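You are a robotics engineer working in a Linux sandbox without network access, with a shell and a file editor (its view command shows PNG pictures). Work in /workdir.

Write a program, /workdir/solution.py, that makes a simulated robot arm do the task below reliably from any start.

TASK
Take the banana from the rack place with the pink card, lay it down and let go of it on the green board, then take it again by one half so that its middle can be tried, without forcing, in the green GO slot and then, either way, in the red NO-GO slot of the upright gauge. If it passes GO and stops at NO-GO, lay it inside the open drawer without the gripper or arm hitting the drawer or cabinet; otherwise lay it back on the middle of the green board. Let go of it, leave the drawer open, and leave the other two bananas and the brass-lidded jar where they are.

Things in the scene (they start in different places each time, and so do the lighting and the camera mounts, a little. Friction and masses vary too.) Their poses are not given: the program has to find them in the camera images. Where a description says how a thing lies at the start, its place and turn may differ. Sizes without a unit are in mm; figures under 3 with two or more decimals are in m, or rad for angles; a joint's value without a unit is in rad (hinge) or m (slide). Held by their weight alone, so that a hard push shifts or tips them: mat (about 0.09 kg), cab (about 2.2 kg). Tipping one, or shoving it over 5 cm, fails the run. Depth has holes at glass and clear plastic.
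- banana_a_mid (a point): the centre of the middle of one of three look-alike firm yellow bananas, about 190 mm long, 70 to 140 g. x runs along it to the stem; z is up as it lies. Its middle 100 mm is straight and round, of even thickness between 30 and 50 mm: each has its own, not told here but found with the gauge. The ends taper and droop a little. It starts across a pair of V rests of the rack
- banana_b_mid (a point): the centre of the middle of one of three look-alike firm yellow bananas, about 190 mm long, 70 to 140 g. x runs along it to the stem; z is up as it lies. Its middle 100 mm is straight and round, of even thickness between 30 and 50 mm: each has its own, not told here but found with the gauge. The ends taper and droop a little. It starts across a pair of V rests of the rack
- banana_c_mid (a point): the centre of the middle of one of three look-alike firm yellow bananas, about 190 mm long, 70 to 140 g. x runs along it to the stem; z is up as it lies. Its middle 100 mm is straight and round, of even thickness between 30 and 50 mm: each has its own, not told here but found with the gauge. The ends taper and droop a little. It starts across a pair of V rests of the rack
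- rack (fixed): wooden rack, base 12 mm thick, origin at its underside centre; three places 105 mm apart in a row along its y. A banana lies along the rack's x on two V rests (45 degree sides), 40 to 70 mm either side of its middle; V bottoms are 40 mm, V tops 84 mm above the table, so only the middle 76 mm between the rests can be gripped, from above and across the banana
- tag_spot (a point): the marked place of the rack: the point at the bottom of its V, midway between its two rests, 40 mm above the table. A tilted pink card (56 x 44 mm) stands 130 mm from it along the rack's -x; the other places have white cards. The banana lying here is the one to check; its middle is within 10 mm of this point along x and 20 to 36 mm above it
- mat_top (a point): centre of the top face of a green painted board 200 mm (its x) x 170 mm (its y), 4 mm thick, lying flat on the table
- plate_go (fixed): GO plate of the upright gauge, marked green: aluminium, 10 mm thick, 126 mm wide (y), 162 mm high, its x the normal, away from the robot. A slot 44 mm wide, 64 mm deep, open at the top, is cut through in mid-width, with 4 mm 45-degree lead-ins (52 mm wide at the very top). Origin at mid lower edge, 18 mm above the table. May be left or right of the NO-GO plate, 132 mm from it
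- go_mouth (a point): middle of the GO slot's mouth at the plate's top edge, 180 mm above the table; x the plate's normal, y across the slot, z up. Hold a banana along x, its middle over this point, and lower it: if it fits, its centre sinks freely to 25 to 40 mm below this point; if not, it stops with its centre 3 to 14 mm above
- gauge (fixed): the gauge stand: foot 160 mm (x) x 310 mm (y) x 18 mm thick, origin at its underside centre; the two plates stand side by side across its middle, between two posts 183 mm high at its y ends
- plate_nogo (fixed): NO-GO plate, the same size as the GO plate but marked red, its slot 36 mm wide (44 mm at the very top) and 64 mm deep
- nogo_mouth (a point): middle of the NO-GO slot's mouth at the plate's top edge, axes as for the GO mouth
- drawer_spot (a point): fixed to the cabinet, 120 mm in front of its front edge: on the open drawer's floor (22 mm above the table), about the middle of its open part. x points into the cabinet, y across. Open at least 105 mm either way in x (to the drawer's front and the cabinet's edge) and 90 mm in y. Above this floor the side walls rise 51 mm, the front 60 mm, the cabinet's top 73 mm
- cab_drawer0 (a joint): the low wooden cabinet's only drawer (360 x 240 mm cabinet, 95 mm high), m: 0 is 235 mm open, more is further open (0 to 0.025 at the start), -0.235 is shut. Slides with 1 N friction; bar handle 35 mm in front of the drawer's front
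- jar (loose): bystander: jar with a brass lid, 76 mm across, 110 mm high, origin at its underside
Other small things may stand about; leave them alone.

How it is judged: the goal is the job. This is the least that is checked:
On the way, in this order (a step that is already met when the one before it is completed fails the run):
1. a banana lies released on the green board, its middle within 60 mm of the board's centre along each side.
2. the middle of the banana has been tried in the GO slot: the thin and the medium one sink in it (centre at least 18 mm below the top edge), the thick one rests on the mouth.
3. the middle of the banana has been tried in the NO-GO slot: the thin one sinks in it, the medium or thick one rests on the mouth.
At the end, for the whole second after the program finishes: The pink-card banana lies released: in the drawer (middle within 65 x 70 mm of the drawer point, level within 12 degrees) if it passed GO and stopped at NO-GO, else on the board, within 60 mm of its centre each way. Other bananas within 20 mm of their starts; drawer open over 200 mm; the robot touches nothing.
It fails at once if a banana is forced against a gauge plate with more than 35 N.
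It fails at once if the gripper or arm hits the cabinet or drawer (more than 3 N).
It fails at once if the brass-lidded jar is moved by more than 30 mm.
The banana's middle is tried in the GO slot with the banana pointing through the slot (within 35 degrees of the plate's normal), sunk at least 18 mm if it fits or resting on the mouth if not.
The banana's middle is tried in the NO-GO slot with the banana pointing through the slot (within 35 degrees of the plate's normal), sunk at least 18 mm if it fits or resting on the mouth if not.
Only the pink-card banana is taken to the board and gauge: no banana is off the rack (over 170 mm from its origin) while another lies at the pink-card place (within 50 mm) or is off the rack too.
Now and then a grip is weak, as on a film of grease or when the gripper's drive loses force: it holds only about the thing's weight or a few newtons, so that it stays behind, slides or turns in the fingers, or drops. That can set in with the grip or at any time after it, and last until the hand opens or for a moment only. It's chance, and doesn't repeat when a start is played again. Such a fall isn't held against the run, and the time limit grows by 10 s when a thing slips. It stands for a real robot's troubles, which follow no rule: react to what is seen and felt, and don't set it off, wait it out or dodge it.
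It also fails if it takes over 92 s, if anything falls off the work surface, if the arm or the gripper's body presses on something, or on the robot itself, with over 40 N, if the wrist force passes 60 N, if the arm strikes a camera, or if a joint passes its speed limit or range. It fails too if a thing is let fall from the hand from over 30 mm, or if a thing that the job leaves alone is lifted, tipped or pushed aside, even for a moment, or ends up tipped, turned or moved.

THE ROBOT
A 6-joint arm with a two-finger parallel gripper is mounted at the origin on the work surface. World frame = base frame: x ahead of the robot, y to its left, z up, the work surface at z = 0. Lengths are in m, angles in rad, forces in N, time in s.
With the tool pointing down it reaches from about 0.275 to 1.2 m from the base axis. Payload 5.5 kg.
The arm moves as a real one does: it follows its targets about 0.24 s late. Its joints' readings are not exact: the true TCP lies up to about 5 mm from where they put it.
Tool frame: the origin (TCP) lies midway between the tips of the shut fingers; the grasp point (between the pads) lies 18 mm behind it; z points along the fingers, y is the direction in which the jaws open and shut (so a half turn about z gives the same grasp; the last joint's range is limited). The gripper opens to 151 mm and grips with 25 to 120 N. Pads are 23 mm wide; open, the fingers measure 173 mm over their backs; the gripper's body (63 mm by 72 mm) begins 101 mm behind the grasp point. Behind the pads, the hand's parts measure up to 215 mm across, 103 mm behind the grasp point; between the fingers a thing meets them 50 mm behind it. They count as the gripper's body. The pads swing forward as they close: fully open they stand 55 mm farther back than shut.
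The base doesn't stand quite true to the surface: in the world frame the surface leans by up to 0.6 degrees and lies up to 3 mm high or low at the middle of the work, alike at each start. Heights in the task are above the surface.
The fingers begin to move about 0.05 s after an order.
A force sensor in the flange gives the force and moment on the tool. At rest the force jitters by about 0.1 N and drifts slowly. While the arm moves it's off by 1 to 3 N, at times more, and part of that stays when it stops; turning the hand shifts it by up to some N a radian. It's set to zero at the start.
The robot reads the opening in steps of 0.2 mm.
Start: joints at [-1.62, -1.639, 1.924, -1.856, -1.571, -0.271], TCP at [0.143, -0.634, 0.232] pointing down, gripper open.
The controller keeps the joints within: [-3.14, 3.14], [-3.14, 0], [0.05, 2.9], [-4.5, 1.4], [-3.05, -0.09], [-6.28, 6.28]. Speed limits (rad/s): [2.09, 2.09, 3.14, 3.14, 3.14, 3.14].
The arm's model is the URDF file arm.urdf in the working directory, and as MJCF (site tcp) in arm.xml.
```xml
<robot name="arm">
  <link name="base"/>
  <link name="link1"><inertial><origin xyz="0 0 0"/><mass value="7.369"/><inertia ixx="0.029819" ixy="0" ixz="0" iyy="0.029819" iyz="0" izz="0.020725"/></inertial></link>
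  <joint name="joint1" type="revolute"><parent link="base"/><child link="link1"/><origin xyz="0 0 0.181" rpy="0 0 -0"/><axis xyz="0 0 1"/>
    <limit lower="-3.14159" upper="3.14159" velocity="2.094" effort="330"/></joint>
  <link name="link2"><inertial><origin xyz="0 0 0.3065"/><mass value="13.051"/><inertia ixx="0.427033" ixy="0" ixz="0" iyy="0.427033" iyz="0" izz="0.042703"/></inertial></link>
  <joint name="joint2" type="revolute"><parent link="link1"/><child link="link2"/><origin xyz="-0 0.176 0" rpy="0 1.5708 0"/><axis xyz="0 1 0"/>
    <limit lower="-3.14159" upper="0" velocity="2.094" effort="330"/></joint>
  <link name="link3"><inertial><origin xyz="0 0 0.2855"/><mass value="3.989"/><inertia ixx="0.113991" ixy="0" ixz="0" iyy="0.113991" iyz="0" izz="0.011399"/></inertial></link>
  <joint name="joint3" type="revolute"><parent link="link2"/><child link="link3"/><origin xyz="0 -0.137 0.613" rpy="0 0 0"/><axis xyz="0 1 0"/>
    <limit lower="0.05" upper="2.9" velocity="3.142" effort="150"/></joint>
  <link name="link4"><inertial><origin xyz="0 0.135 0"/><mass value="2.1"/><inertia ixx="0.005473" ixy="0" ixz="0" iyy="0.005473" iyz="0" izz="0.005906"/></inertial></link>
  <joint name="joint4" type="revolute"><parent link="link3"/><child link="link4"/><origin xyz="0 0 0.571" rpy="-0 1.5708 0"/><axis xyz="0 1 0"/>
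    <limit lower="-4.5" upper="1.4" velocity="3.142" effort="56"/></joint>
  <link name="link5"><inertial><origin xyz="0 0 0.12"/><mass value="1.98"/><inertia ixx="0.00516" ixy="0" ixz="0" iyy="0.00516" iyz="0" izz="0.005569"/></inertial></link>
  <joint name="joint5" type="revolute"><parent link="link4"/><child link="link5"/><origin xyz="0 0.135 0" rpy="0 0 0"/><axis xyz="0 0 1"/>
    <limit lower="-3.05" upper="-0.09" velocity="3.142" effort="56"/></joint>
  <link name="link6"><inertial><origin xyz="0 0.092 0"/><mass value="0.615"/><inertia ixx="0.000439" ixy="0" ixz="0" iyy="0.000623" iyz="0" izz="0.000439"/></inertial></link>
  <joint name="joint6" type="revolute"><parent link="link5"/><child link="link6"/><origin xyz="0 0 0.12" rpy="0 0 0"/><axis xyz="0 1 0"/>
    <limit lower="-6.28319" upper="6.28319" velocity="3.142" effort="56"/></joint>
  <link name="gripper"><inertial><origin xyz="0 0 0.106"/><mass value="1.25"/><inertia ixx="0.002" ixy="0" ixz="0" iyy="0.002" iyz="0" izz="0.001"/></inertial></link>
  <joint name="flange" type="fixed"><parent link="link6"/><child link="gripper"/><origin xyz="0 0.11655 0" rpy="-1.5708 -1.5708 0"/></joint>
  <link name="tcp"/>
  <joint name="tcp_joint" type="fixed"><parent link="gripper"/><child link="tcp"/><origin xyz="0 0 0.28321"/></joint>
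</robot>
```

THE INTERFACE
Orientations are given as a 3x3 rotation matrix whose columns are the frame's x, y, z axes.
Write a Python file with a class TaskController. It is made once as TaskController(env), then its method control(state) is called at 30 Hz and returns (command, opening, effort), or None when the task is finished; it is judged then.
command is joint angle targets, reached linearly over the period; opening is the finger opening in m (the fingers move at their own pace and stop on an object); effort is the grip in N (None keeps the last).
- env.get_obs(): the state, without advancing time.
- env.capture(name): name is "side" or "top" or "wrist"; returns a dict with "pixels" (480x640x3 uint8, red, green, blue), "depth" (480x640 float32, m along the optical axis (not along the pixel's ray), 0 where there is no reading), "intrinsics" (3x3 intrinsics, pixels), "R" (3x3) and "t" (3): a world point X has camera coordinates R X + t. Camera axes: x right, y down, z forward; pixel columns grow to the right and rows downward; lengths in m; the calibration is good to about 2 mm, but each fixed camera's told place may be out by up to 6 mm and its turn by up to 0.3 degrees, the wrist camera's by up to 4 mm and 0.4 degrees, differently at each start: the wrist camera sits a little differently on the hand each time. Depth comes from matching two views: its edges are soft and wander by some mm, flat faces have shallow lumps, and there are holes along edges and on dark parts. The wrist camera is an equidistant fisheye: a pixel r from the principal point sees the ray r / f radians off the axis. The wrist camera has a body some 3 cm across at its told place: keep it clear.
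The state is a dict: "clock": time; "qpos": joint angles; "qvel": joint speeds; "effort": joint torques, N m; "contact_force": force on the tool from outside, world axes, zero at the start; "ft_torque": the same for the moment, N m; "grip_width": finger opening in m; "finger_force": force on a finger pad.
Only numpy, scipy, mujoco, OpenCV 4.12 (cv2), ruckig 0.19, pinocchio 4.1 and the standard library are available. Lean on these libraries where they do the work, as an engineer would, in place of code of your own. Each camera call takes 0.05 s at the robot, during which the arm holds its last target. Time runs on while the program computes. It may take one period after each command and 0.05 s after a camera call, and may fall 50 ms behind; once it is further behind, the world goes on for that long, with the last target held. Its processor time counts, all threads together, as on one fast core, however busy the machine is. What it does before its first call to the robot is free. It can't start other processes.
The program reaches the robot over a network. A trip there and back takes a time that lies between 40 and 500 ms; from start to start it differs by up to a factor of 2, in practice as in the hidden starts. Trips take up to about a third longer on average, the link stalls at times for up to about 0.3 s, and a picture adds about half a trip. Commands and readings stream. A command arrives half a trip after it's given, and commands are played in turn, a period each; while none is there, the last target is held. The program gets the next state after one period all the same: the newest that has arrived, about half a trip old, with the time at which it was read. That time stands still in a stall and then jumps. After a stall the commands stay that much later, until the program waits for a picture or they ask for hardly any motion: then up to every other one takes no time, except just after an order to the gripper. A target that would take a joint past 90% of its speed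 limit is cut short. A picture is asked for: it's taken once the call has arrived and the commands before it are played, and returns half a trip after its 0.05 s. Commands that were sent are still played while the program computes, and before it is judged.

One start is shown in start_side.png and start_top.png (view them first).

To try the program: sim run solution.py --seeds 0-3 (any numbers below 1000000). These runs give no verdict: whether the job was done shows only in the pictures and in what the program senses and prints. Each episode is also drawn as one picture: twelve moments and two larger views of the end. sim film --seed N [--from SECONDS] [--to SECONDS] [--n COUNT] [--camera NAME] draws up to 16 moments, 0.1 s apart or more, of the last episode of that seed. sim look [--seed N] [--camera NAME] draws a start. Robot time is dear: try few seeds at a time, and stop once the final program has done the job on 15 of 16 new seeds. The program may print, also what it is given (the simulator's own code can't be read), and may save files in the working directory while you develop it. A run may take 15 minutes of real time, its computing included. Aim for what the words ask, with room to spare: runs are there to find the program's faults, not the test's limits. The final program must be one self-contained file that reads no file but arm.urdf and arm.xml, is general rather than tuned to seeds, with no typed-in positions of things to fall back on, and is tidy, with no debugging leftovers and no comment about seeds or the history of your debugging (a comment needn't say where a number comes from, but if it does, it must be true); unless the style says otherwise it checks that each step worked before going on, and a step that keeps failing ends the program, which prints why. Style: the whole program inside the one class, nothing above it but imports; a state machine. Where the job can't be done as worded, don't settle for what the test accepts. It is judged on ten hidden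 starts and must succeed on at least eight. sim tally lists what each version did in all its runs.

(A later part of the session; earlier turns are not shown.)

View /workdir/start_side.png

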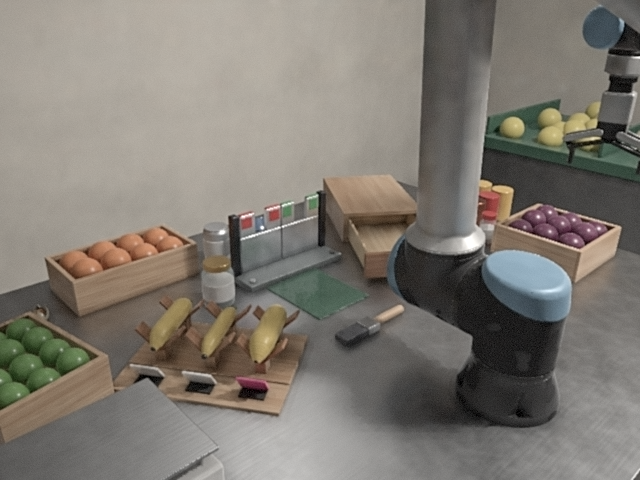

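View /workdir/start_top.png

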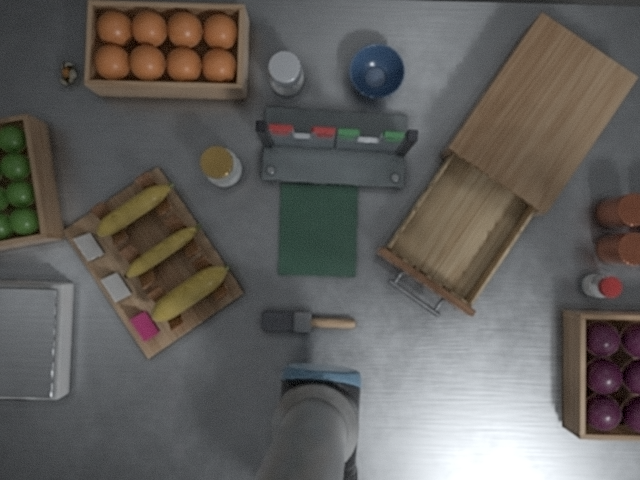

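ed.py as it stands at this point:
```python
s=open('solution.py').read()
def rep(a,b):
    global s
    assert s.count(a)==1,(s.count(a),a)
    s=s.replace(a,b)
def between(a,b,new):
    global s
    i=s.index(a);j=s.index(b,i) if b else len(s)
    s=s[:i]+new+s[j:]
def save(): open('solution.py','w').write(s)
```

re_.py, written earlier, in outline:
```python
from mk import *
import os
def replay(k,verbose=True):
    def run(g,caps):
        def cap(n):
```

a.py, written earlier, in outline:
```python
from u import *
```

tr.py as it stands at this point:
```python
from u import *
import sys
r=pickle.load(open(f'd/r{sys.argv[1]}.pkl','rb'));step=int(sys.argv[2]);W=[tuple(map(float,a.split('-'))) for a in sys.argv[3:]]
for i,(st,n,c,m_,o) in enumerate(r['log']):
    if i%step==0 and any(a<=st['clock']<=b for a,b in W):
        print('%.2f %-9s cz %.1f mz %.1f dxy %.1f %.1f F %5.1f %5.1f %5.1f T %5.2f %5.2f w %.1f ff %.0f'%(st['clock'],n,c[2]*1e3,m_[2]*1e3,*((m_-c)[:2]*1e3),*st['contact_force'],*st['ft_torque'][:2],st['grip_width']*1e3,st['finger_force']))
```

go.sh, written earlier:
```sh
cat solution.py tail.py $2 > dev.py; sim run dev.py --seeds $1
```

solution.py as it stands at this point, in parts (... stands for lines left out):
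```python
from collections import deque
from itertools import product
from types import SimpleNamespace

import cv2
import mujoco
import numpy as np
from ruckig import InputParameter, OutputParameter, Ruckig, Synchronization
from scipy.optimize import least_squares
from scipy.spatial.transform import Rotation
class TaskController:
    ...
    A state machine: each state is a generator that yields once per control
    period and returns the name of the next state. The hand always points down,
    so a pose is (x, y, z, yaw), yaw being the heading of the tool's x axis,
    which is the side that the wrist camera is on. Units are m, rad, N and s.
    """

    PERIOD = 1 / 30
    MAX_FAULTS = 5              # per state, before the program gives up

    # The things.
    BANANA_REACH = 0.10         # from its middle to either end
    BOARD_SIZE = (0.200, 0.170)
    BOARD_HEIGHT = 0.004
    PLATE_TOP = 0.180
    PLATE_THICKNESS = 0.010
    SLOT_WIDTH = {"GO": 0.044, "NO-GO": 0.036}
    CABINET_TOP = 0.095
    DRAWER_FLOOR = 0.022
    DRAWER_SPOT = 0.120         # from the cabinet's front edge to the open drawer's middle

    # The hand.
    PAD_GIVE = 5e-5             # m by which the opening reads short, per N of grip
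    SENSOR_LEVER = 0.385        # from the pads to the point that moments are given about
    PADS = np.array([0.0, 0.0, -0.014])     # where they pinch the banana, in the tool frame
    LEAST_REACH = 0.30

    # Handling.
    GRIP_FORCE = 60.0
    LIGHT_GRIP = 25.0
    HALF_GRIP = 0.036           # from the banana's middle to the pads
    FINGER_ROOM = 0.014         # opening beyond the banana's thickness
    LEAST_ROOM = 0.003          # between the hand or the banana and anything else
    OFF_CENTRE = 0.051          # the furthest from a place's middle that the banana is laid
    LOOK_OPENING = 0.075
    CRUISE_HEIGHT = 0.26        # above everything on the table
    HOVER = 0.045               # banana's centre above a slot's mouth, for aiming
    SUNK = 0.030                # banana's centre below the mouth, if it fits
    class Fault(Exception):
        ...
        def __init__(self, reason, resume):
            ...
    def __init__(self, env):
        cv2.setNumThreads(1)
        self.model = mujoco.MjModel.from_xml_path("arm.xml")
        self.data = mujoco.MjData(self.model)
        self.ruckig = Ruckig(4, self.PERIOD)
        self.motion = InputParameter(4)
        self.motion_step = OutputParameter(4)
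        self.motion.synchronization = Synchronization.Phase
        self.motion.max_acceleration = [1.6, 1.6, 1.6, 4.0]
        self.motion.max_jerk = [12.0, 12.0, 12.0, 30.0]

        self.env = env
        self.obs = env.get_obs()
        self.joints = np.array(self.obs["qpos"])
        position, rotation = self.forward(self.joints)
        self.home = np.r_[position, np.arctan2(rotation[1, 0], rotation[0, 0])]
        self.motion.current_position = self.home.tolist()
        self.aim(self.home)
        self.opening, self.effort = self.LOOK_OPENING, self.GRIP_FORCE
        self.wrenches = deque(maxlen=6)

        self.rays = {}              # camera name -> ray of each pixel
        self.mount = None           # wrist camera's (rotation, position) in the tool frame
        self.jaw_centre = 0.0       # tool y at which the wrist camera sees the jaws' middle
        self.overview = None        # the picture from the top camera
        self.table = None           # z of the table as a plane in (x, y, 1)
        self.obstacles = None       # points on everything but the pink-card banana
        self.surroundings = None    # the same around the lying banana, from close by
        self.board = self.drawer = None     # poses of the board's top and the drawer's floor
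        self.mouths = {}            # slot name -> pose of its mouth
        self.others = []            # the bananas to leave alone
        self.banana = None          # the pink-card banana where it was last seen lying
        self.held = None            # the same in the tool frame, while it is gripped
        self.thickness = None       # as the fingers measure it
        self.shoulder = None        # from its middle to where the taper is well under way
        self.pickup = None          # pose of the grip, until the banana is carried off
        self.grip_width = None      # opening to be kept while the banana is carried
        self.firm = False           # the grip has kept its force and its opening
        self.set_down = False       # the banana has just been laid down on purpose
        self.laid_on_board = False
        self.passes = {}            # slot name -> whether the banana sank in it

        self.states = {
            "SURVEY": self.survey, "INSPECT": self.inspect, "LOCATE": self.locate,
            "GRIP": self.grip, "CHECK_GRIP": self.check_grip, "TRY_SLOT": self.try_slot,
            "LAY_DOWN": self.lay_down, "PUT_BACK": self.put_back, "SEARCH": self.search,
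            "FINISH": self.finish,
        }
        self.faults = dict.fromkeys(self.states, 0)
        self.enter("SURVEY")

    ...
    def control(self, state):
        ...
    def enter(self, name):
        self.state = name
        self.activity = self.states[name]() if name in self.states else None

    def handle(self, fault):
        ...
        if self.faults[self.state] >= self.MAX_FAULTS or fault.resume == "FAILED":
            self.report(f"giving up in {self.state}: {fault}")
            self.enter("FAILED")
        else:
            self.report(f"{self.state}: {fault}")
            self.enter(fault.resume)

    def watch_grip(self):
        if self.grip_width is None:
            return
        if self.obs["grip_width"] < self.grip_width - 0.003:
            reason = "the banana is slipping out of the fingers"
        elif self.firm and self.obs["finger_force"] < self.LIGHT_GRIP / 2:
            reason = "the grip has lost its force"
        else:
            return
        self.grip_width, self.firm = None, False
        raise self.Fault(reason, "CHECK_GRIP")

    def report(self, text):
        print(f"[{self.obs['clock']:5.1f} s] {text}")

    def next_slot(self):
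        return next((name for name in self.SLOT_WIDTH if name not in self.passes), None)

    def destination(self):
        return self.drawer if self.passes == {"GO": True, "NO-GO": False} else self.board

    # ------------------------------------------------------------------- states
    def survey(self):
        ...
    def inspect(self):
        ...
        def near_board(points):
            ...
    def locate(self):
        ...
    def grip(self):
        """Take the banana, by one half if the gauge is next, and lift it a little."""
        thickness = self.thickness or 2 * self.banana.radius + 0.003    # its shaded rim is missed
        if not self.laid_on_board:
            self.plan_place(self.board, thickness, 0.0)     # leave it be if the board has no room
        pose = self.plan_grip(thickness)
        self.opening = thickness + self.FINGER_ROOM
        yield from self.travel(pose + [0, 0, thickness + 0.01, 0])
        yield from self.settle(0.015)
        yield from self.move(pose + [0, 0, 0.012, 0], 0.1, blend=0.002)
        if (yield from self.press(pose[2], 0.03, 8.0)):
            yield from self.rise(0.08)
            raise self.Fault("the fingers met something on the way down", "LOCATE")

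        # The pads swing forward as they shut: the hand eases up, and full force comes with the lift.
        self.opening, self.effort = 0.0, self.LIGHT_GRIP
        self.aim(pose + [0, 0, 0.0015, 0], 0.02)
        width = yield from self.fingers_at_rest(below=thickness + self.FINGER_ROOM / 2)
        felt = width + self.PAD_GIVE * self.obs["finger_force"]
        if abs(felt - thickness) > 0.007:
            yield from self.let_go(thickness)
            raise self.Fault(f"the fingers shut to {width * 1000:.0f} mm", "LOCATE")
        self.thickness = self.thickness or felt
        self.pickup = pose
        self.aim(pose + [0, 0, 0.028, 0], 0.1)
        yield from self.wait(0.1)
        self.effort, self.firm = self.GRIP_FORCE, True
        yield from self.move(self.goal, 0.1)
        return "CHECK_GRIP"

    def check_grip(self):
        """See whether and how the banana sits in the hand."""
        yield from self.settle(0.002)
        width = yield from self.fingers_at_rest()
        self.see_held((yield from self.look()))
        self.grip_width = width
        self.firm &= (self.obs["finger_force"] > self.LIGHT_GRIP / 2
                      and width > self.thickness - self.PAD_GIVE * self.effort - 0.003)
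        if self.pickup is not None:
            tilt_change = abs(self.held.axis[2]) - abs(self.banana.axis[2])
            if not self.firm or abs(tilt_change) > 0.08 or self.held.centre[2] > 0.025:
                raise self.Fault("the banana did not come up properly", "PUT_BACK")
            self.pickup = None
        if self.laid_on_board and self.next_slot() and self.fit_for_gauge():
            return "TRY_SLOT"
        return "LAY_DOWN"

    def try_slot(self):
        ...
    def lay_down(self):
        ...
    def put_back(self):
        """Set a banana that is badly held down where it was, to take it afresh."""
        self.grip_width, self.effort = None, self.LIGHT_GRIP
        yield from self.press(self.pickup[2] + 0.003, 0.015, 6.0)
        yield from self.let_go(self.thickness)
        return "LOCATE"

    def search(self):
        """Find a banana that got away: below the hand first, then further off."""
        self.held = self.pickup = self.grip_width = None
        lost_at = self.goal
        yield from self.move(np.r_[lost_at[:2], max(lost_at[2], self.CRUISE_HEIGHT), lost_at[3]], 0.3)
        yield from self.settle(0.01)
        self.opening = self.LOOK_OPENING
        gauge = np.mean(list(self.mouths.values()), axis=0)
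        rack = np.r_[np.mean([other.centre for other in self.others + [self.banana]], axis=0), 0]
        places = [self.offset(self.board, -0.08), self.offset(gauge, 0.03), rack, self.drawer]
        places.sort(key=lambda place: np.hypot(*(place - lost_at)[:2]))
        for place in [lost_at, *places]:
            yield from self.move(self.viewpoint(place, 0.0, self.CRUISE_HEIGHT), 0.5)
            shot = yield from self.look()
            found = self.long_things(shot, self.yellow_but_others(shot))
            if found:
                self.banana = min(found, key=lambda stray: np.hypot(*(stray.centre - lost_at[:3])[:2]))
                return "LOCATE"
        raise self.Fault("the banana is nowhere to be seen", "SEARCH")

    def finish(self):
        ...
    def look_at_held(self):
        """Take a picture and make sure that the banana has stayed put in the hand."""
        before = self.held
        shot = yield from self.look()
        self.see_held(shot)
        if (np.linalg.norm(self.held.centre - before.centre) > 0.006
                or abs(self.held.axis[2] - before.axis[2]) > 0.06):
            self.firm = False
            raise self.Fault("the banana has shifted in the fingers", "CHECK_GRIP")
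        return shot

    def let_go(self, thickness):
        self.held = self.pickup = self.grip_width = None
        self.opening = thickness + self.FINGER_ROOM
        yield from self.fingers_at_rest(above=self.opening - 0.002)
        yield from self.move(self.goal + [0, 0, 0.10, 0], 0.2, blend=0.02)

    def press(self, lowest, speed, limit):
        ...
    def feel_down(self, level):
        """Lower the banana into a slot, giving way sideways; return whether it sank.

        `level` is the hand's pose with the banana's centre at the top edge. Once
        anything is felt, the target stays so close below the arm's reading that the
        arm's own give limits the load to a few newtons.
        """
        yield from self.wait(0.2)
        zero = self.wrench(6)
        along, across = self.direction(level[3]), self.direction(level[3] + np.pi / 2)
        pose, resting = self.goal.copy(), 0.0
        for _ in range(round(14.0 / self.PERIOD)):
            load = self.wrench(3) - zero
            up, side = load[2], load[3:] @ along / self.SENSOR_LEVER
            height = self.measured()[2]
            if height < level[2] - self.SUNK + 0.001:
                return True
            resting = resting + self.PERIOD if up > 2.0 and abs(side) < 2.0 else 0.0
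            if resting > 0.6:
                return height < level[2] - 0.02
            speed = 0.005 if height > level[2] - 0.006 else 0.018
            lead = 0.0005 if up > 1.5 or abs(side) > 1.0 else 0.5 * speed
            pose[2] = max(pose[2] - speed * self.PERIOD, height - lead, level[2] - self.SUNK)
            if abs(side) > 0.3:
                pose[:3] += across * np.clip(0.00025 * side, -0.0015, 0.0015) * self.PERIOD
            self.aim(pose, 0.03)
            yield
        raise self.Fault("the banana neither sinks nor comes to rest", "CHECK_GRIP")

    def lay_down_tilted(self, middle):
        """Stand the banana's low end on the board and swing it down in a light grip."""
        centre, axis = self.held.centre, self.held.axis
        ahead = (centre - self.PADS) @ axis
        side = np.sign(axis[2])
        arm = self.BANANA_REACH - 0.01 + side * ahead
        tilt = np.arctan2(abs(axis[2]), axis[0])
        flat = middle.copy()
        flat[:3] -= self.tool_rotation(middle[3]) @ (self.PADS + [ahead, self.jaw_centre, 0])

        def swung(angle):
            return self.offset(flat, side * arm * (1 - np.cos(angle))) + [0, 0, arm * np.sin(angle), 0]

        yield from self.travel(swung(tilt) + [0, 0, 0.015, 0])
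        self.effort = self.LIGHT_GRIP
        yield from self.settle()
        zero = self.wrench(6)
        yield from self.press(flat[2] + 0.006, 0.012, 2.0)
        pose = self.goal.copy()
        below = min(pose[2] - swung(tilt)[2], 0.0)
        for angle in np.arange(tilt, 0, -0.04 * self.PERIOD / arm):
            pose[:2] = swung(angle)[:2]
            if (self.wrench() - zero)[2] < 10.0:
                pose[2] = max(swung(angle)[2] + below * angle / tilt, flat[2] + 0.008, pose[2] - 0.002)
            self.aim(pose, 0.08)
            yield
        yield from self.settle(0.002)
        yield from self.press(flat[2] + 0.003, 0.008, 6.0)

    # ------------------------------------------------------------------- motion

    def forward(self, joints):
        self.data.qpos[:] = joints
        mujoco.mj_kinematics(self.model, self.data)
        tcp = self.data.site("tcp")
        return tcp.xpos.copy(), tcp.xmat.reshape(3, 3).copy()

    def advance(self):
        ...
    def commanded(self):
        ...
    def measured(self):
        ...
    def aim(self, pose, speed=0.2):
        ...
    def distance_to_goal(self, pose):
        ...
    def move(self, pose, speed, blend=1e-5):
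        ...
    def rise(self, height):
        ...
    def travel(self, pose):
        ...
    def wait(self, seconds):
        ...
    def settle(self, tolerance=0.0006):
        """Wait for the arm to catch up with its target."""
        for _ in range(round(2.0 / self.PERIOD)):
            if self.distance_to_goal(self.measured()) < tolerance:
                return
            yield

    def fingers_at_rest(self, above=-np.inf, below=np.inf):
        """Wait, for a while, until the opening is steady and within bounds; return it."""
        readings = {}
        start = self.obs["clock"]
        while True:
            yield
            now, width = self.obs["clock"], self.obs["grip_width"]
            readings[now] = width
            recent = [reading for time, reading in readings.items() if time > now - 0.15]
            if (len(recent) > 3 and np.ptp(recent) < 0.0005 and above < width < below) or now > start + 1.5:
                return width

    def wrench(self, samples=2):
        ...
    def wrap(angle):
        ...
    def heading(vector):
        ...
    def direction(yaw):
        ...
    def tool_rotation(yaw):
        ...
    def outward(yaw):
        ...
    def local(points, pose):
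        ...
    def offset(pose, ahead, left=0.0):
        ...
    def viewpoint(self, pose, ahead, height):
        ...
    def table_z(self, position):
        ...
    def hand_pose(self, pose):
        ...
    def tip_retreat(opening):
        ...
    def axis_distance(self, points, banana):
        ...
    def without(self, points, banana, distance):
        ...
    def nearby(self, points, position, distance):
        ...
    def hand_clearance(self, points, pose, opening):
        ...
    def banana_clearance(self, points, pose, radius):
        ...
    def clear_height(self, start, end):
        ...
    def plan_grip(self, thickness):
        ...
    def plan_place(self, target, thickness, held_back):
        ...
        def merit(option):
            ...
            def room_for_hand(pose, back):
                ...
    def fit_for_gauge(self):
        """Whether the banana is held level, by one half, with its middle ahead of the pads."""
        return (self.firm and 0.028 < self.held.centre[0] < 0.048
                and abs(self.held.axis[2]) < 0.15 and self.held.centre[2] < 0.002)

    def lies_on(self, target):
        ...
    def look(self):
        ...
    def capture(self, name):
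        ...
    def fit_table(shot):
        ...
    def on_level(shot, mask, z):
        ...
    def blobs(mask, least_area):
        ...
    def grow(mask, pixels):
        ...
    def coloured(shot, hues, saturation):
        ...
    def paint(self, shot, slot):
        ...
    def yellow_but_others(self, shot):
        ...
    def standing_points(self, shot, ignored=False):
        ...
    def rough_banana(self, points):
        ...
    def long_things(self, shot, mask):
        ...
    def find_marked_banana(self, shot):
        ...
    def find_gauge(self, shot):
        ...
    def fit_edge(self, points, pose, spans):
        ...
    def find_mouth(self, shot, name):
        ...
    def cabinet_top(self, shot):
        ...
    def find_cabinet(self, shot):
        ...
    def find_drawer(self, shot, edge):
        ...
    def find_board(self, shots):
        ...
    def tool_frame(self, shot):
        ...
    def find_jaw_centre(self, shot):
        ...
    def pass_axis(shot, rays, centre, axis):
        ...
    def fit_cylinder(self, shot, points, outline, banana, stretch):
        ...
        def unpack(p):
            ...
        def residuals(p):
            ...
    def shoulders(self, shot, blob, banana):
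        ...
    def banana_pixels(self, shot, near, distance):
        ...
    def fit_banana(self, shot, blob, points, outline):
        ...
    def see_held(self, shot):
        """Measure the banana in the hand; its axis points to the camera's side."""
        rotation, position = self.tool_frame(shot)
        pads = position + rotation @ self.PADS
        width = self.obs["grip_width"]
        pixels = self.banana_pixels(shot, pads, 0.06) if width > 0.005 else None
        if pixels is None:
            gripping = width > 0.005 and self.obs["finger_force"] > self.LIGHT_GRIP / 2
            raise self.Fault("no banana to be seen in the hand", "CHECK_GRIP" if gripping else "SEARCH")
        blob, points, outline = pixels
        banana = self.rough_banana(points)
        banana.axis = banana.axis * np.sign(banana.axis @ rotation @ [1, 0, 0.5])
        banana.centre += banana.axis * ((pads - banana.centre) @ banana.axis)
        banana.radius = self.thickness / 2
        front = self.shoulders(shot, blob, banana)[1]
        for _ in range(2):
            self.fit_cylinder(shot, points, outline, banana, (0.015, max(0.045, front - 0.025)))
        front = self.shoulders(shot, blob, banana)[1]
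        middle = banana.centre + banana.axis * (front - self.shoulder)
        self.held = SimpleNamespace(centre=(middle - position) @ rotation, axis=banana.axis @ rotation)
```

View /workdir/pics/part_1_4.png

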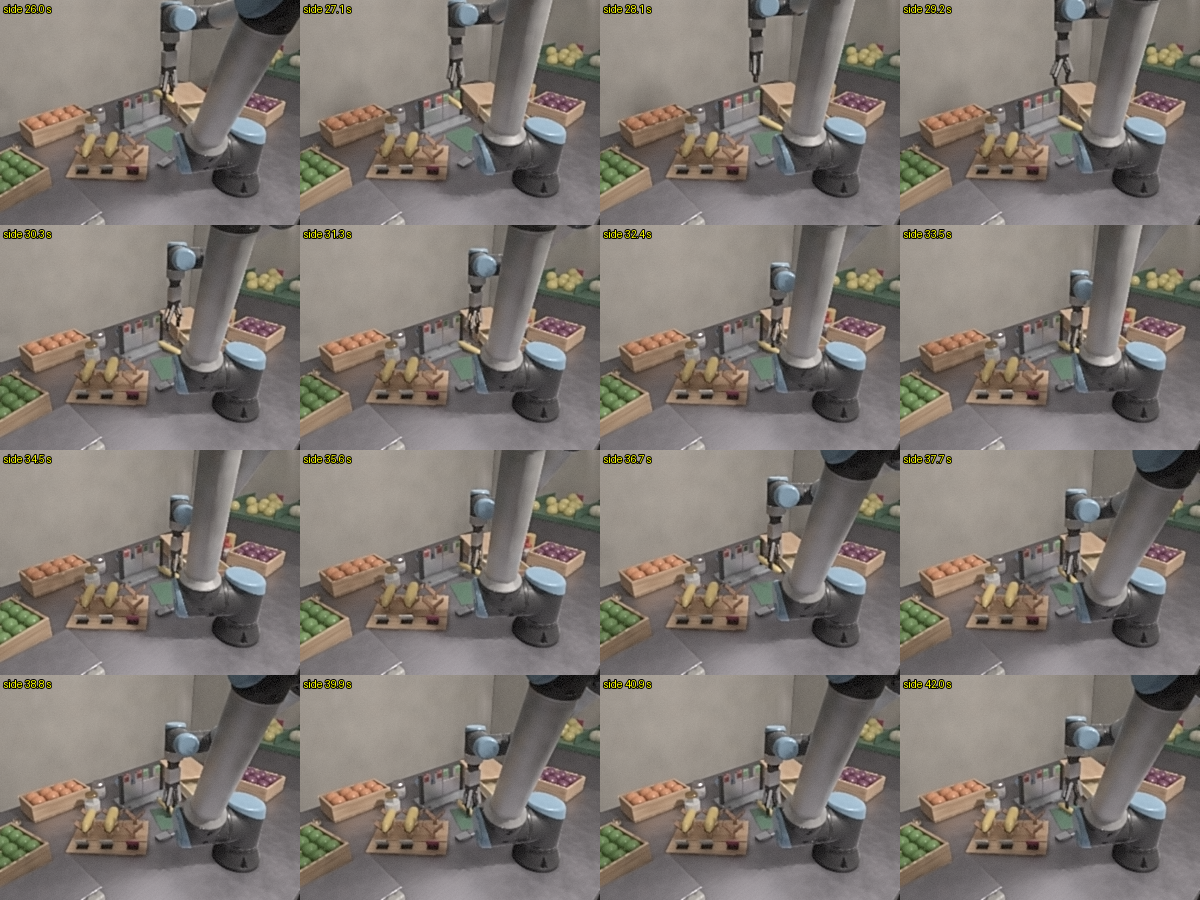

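```bash
cd /workdir; python - <<'E'
from ed import *
rep("PAD_GIVE = 5e-5             #","PAD_GIVE = 5.5e-5           #")
rep("    LIGHT_GRIP = 25.0\n","    LIGHT_GRIP = 25.0\n    LOOSE_GRIP = 12.0           # still holds the banana, but lets it turn\n")
rep('''        self.grip_width = None      # opening to be kept while the banana is carried
        self.firm = False           # the grip has kept its force and its opening
''','''        self.carried_gap = None     # gap between the pads, watched while the banana is carried
        self.firm = False           # the grip had its force and its gap when last checked
        self.has_slid = False       # the banana has moved in this grip
''')
rep('''        self.faults = dict.fromkeys(self.states, 0)
''','''        self.faults, self.visits = Counter(), Counter()
''')
rep("from collections import deque","from collections import Counter, deque")
rep("    MAX_FAULTS = 5              # per state, before the program gives up\n","    MAX_FAULTS = 5              # per state, before the program gives up\n    MAX_VISITS = 14\n")
rep('''        self.state = name
        self.activity''','''        self.visits[name] += 1
        if self.visits[name] > self.MAX_VISITS:
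            self.report(f"giving up: back in {name} again and again without getting on")
            name = "FAILED"
        self.state = name
        self.activity''')
between("    def watch_grip","    def report",'''    def watch_grip(self):
        if self.carried_gap is None:
            return
        if self.pad_gap() < self.carried_gap - 0.003:
            reason = "the banana is slipping out of the fingers"
        elif self.firm and self.obs["finger_force"] < self.LOOSE_GRIP:
            reason = "the grip has lost its force"
        else:
            return
        self.carried_gap = None
        raise self.Fault(reason, "CHECK_GRIP")

    def pad_gap(self):
        """The thickness of what is between the pads."""
        return self.obs["grip_width"] + self.PAD_GIVE * self.obs["finger_force"]

''')
rep('''        width = yield from self.fingers_at_rest(below=thickness + self.FINGER_ROOM / 2)
        felt = width + self.PAD_GIVE * self.obs["finger_force"]
''','''        yield from self.fingers_at_rest(below=thickness + self.FINGER_ROOM / 2)
        felt = self.pad_gap()
''')
rep('''f"the fingers shut to {width * 1000:.0f} mm"''','''f"the fingers shut to {felt * 1000:.0f} mm"''')
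rep("self.effort, self.firm = self.GRIP_FORCE, True","self.effort, self.has_slid = self.GRIP_FORCE, False")
between("        width = yield from self.fingers_at_rest()\n        self.see_held","        if self.pickup is not None:",'''        yield from self.fingers_at_rest()
        self.see_held((yield from self.look()))
        self.carried_gap = self.pad_gap()
        self.firm = (self.obs["finger_force"] > self.LOOSE_GRIP
                     and self.carried_gap > self.thickness - 0.003)
''')
rep('''        yield from self.settle(0.002)
        yield from self.fingers_at_rest()
''','''        self.carried_gap = None
        yield from self.settle(0.002)
        yield from self.fingers_at_rest()
''')
rep('''        self.grip_width, self.effort = None, self.LIGHT_GRIP
        yield from self.press(self.pickup[2] + 0.003, 0.015, 6.0)
''','''        self.loosen()
        yield from self.press(self.pickup[2] + 0.003, 0.015, 6.0)
''')
s_=None
import ed
ed.s=ed.s.replace("self.pickup = self.grip_width = None","self.pickup = self.carried_gap = None")
rep('''            self.firm = False
            raise self.Fault("the banana has shifted''','''            self.has_slid = True
            raise self.Fault("the banana has shifted''')
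rep('''        return (self.firm and 0.028 < self.held.centre[0] < 0.048
''','''        return (self.firm and not self.has_slid and 0.028 < self.held.centre[0] < 0.048
''')
rep('''self.obs["finger_force"] > self.LIGHT_GRIP / 2
            raise''','''self.obs["finger_force"] > self.LOOSE_GRIP
            raise''')
rep('''    def let_go(self''','''    def loosen(self):
        """Ease the grip by opening a hair: asking for less force does not back the fingers off."""
        self.carried_gap = None
        if self.obs["finger_force"] > self.LOOSE_GRIP:
            self.opening = self.pad_gap() - self.PAD_GIVE * self.LOOSE_GRIP

    def let_go(self''')
between("    def lay_down_tilted","    # ------------------------------------------------------------------- motion",'''    def lay_down_tilted(self, middle):
        """Stand the banana's low end on the board and swing it down in a loose grip."""
        centre, axis = self.held.centre, self.held.axis
        ahead = (centre - self.PADS) @ axis
        pivot_depth = np.clip((centre - ahead * axis)[2], -0.025, -0.006)
        side = np.sign(axis[2])
        arm = max(0.03, self.BANANA_REACH - 0.01 + side * ahead)
        tilt = np.arctan2(abs(axis[2]), axis[0])
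        flat = middle.copy()
        flat[:3] -= self.tool_rotation(middle[3]) @ [ahead, self.jaw_centre, pivot_depth]

        def swung(angle):
            return self.offset(flat, side * arm * (1 - np.cos(angle))) + [0, 0, arm * np.sin(angle), 0]

        yield from self.travel(swung(tilt) + [0, 0, 0.015, 0])
        yield from self.settle()
        zero = self.wrench(6)
        self.loosen()
        yield from self.press(flat[2] + 0.004, 0.01, 1.5)
        pose = self.goal.copy()
        below = min(pose[2] - swung(tilt)[2], 0.0)
        for angle in np.arange(tilt, 0, -0.04 * self.PERIOD / arm):
            pose[:2] = swung(angle)[:2]
            if (self.wrench() - zero)[2] < 8.0:
                pose[2] = max(swung(angle)[2] + below * angle / tilt, flat[2] + 0.004, pose[2] - 0.002)
            self.aim(pose, 0.08)
            yield
        yield from self.settle(0.002)
        if self.goal[2] > flat[2] + 0.012:
            yield from self.press(flat[2] + 0.004, 0.01, 8.0)

''')
rep('''    def fingers_at_rest(self, above=-np.inf, below=np.inf):
        """Wait, for a while, until the opening is steady and within bounds; return it."""''','''    def fingers_at_rest(self, above=-np.inf, below=np.inf):
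        """Wait, for a while, until the opening is steady and within bounds."""''')
rep('''            if (len(recent) > 3 and np.ptp(recent) < 0.0005 and above < width < below) or now > start + 1.5:
                return width
''','''            steady = len(recent) > 3 and np.ptp(recent) < 0.0005
            if (steady and above < width < below) or now > start + 1.5:
                return
''')
rep('''            speed = 0.005 if height > level[2] - 0.006 else 0.018
''','''            speed = 0.005 if height > level[2] - 0.004 else 0.018
''')
save()
E
grep -n "self.grip_width" solution.py
mk(){ (echo "STATE,NP,LAID,DELAY,DUR,GAP=$2"; cat inj.py) > inj_$1.py; }
mk e "'TRY_SLOT',0,True,0.9,1.2,-0.00009"
sh go.sh 13 inj_e.py | cut -c1-420
```

```text
seed 13: ran (79.93 s, 0.47 s of it while the program computed)
  peaks (forces smoothed over 0.04 s; joint_speed as a share of its limit): {'wrist_N': 36.74, 'joint_speed': 0.56}
  printed:
       mouth GO [0.6892 0.0482 0.1805 0.023 ]
       mouth NO-GO [0.6868 0.1793 0.1807 0.0108]
       banana True [0.4741 0.3323 0.0718] [-0.517  0.856 -0.002] d 37.6 sh 70
       place [0.425 0.017 0.008 0.122] target [0.425 0.017 0.008 0.122] cpu 0.13 room ban 22.7 hand 38.9
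       grip [ 0.477  0.334  0.057 -1.027] room 21.2
       12.3 held [ -0.2   2.1 -13. ] [ 1.     0.011 -0.002] w 36.3 jaw 3.0
       place [0.425 0.017 0.008 0.122] target [0.425 0.017 0.008 0.122] cpu 0.13 room ban 22.7 hand 39.2
       15.2 held [ -0.1   2.8 -13.7] [ 1.    -0.002  0.008] w 36.3 jaw 3.0
       banana True [0.4255 0.0172 0.0283] [-0.989 -0.145  0.004] d 38.3 sh 70
       grip [0.389 0.015 0.014 0.145] room 54.3
       25.3 held [ 36.    2.9 -13.6] [1.    0.014 0.011] w 36.3 jaw 3.0
       inject on 26.2583
    [ 26.5 s] TRY_SLOT: the grip has lost its force
       27.2 held [ 49.7 -23.7 -84.3] [-0.197  0.288  0.937] w 39.9 jaw 3.0
       place [0.425 0.017 0.008 0.122] target [0.425 0.017 0.008 0.122] cpu 0.13 room ban 22.7 hand 54.4
       inject over 27.4667
       banana True [0.4632 0.0232 0.0285] [-0.993 -0.12   0.011] d 37.5 sh 70
       grip [0.427 0.022 0.014 0.12 ] room 45.6
       43.1 held [35.2  2.6 -5.7] [0.993 0.001 0.118] w 35.8 jaw 3.0
    [ 43.1 s] CHECK_GRIP: the banana did not come up properly
       banana True [0.4606 0.0235 0.0281] [-0.992 -0.123  0.003] d 38.0 sh 70
       grip [0.424 0.022 0.014 0.124] room 45.7
       51.2 held [ 40.    2.8 -13.4] [1.    0.007 0.009] w 36.3 jaw 3.0
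       52.8 held [ 40.    2.8 -13.5] [1.    0.01  0.004] w 36.3 jaw 3.0
       54.5 held [ 40.    2.6 -13.6] [1.    0.015 0.007] w 36.3 jaw 3.0
       mouth GO [0.6889 0.0481 0.1807 0.024 ]
       62.6 held [ 40.    2.8 -13.6] [1.    0.009 0.007] w 36.3 jaw 3.0
    [ 63.9 s] GO: sinks, centre -29 mm from the top edge
       65.3 held [ 40.    2.6 -13.8] [1.    0.017 0.009] w 36.3 jaw 3.0
       mouth NO-GO [0.6872 0.1798 0.1806 0.0201]
       70.3 held [ 40.    2.6 -14.2] [ 1.     0.018 -0.002] w 36.3 jaw 3.0
    [ 71.1 s] NO-GO: rests on the mouth, centre +5 mm from the top edge
       place [ 0.528 -0.247  0.024  0.084] target [ 0.528 -0.247  0.024 -0.449] cpu 0.06 room ban 21.3 hand 24.4
       73.2 held [ 42.    2.6 -13.5] [1.    0.02  0.007] w 36.3 jaw 3.0
       banana True [ 0.5266 -0.2471  0.0459] [-0.995 -0.098  0.006] d 37.0 sh 70
    [ 78.5 s] done: the banana lies in the drawer
    SURVEY@0.0 INSPECT@0.0 LOCATE@5.8 GRIP@8.1 CHECK_GRIP@11.8 LAY_DOWN@12.3 LOCATE@19.9 GRIP@21.0 CHECK_GRIP@24.8 TRY_SLOT@25.3 CHECK_GRIP@26.5 LAY_DOWN@27.2 LOCATE@37.7 GRIP@39.0 CHECK_GRIP@42.6 PUT_BACK@43.1 LOCATE@46.3 GRIP@47.1 CHECK_GRIP@50.5 TRY_SLOT@51.2 TRY_SLOT@63.9 LAY_DOWN@71.1 LOCATE@77.5 FINISH@78.3 DONE@78.5 thick 0.03992837248432636
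       force peaks [(11.2, 'GRIP', 8.9), (19.0, 'LAY_DOWN', 18.6), (24.2, 'GRIP', 6.5), (28.2, 'LAY_DOWN', 67.0), (31.1, 'LAY_DOWN', 6.6), (70.5, 'TRY_SLOT', 7.3), (76.6, 'LAY_DOWN', 9.2)]
    saved 17805
seed 13 drawn, picture: /workdir/pics/film_24_13.png
1 run
```

```bash
cd /workdir; cat > hv.py <<'E'
from re_ import *
from a import scat
r=load(17805);c,shot=ctl(r);i=[j for j,x in enumerate(r['caps']) if 26.4<x[0]<27.5][0];s=shot(i);c.table=s.table
m=c.yellow_but_others(s);im=s.rgb[...,::-1].copy();im[m&~c.grow(m,-1)]=(255,0,0)
R,p=c.tool_frame(s);T=(s.points[c.grow(m,-3)&s.valid]-p)@R;col=np.full((len(T),3),255,'uint8')
cv2.imwrite('m.png',np.hstack([im,scat(T[:,0],-T[:,2],col,(-.1,.1),(-.16,.08),2000)[:480],scat(T[:,1],-T[:,2],col,(-.1,.1),(-.16,.08),2000)[:480]]))
pickle.dump(r['caps'][i],open('d/hang.pkl','wb'))
E
python hv.py; python tr.py 17805 2 27.5-28.6 41.8-43.0; sim film --seed 13 --from 26.4 --to 37.5 --n 16 --camera side
```

View /workdir/m.png

View /workdir/pics/part_2_13.png

```text
27.51 LAY_DOWN  cz 210.1 mz 211.8 dxy -2.1 -0.2 F   3.3  -2.9  -1.0 T -0.00  0.00 w 39.9 ff 2
27.58 LAY_DOWN  cz 203.6 mz 211.9 dxy -9.2 -1.2 F   3.2  -2.6  -0.9 T -0.01  0.01 w 39.9 ff 2
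27.65 LAY_DOWN  cz 190.7 mz 211.8 dxy -23.4 -3.1 F   3.1  -2.7  -1.1 T -0.02  0.06 w 36.5 ff 64
27.72 LAY_DOWN  cz 171.7 mz 211.2 dxy -43.7 -5.8 F   2.3  -3.3  -0.1 T -0.03  0.17 w 36.5 ff 62
27.78 LAY_DOWN  cz 148.7 mz 209.3 dxy -66.6 -8.9 F   1.1  -3.3   0.2 T -0.03  0.30 w 36.5 ff 62
27.85 LAY_DOWN  cz 125.0 mz 204.6 dxy -87.0 -11.9 F   1.2  -3.5   1.2 T -0.03  0.41 w 36.5 ff 63
27.90 LAY_DOWN  cz 103.8 mz 198.6 dxy -103.1 -14.4 F   0.3  -2.6   1.9 T -0.05  0.45 w 36.5 ff 63
27.98 LAY_DOWN  cz 88.2 mz 183.5 dxy -102.3 -15.2 F   0.5  -3.5   1.7 T -0.05  0.36 w 36.5 ff 63
28.05 LAY_DOWN  cz 78.9 mz 167.6 dxy -93.6 -14.8 F   2.2  -2.0  -0.3 T -0.06  0.20 w 36.5 ff 63
28.10 LAY_DOWN  cz 75.5 mz 154.3 dxy -81.8 -13.7 F   2.6  -3.5  -2.4 T -0.05  0.07 w 36.5 ff 63
28.18 LAY_DOWN  cz 75.1 mz 131.6 dxy -56.8 -10.6 F  12.8   2.3  65.0 T  1.86 -5.46 w 36.7 ff 73
28.25 LAY_DOWN  cz 75.1 mz 118.6 dxy -35.6 -8.9 F  10.4  -3.7  24.0 T -0.11 -1.88 w 36.5 ff 70
28.32 LAY_DOWN  cz 75.1 mz 103.9 dxy -23.9 -6.2 F   7.1  -3.8   9.5 T -0.23 -0.37 w 36.5 ff 71
28.38 LAY_DOWN  cz 75.1 mz 93.2 dxy -15.5 -4.0 F   3.8  -4.6   5.5 T -0.64  0.35 w 36.5 ff 71
28.45 LAY_DOWN  cz 75.1 mz 86.1 dxy -10.1 -2.5 F   1.6  -3.8   3.1 T -0.33  0.88 w 36.5 ff 70
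28.51 LAY_DOWN  cz 74.5 mz 82.2 dxy -6.7 -1.7 F   2.5  -2.7   3.8 T -0.18  0.99 w 36.5 ff 70
28.58 LAY_DOWN  cz 71.2 mz 79.2 dxy -3.9 -1.0 F   1.5  -2.7   4.5 T -0.17  1.02 w 36.5 ff 70
41.82 GRIP      cz 15.5 mz 14.8 dxy -0.0 0.0 F   2.7  -3.4   0.7 T -0.02  0.05 w 54.0 ff 0
41.88 GRIP      cz 15.9 mz 14.6 dxy -0.0 0.0 F   2.8  -2.9   0.7 T -0.02  0.04 w 54.0 ff 0
41.95 GRIP      cz 15.9 mz 14.6 dxy -0.0 0.0 F   3.5  -2.8   0.5 T -0.03  0.03 w 45.0 ff 0
42.02 GRIP      cz 15.9 mz 14.9 dxy 0.2 -0.1 F   3.7  -3.2   0.9 T -0.02 -0.09 w 38.5 ff 25
42.08 GRIP      cz 15.9 mz 15.1 dxy 0.0 -0.0 F   3.5  -3.0  -0.3 T -0.02  0.06 w 38.5 ff 25
42.15 GRIP      cz 16.0 mz 15.3 dxy -0.1 0.0 F   2.9  -2.6  -0.4 T -0.02  0.08 w 38.5 ff 25
42.22 GRIP      cz 17.9 mz 15.5 dxy -0.1 0.0 F   3.7  -2.5  -0.4 T -0.01  0.07 w 38.5 ff 25
42.28 GRIP      cz 23.4 mz 15.6 dxy -0.1 0.0 F   3.5  -2.4  -0.5 T -0.01  0.07 w 38.5 ff 25
42.35 GRIP      cz 30.1 mz 15.8 dxy -0.1 0.0 F   3.0  -2.5  -0.7 T -0.02  0.13 w 36.3 ff 66
42.41 GRIP      cz 36.7 mz 16.2 dxy -0.2 0.1 F   3.2  -2.8  -0.9 T -0.02  0.07 w 36.3 ff 66
42.48 GRIP      cz 41.3 mz 18.1 dxy -0.2 0.1 F   3.2  -3.1  -1.5 T -0.01  0.07 w 36.3 ff 66
42.55 GRIP      cz 42.4 mz 21.3 dxy -0.2 0.1 F   2.6  -2.9  -1.9 T -0.01  0.05 w 36.3 ff 66
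42.60 CHECK_GRIP cz 42.4 mz 24.5 dxy -0.2 0.1 F   2.5  -3.8  -1.5 T -0.03  0.07 w 36.3 ff 66
42.68 CHECK_GRIP cz 42.4 mz 30.3 dxy -0.0 -0.0 F   2.5  -3.7   0.3 T -0.01  0.07 w 36.3 ff 66
42.73 CHECK_GRIP cz 42.4 mz 33.5 dxy 0.1 -0.0 F   2.7  -2.3  -0.9 T -0.02  0.04 w 36.3 ff 66
42.82 CHECK_GRIP cz 42.4 mz 37.3 dxy 0.2 -0.1 F   2.7  -2.9  -0.2 T -0.02  0.07 w 36.3 ff 66
42.88 CHECK_GRIP cz 42.4 mz 39.0 dxy 0.1 -0.0 F   2.8  -3.1  -0.5 T  0.01  0.07 w 36.3 ff 65
42.95 CHECK_GRIP cz 42.4 mz 40.4 dxy 0.1 -0.0 F   2.9  -3.1  -0.8 T -0.02  0.01 w 38.8 ff 21
picture: /workdir/pics/part_2_13.png
```

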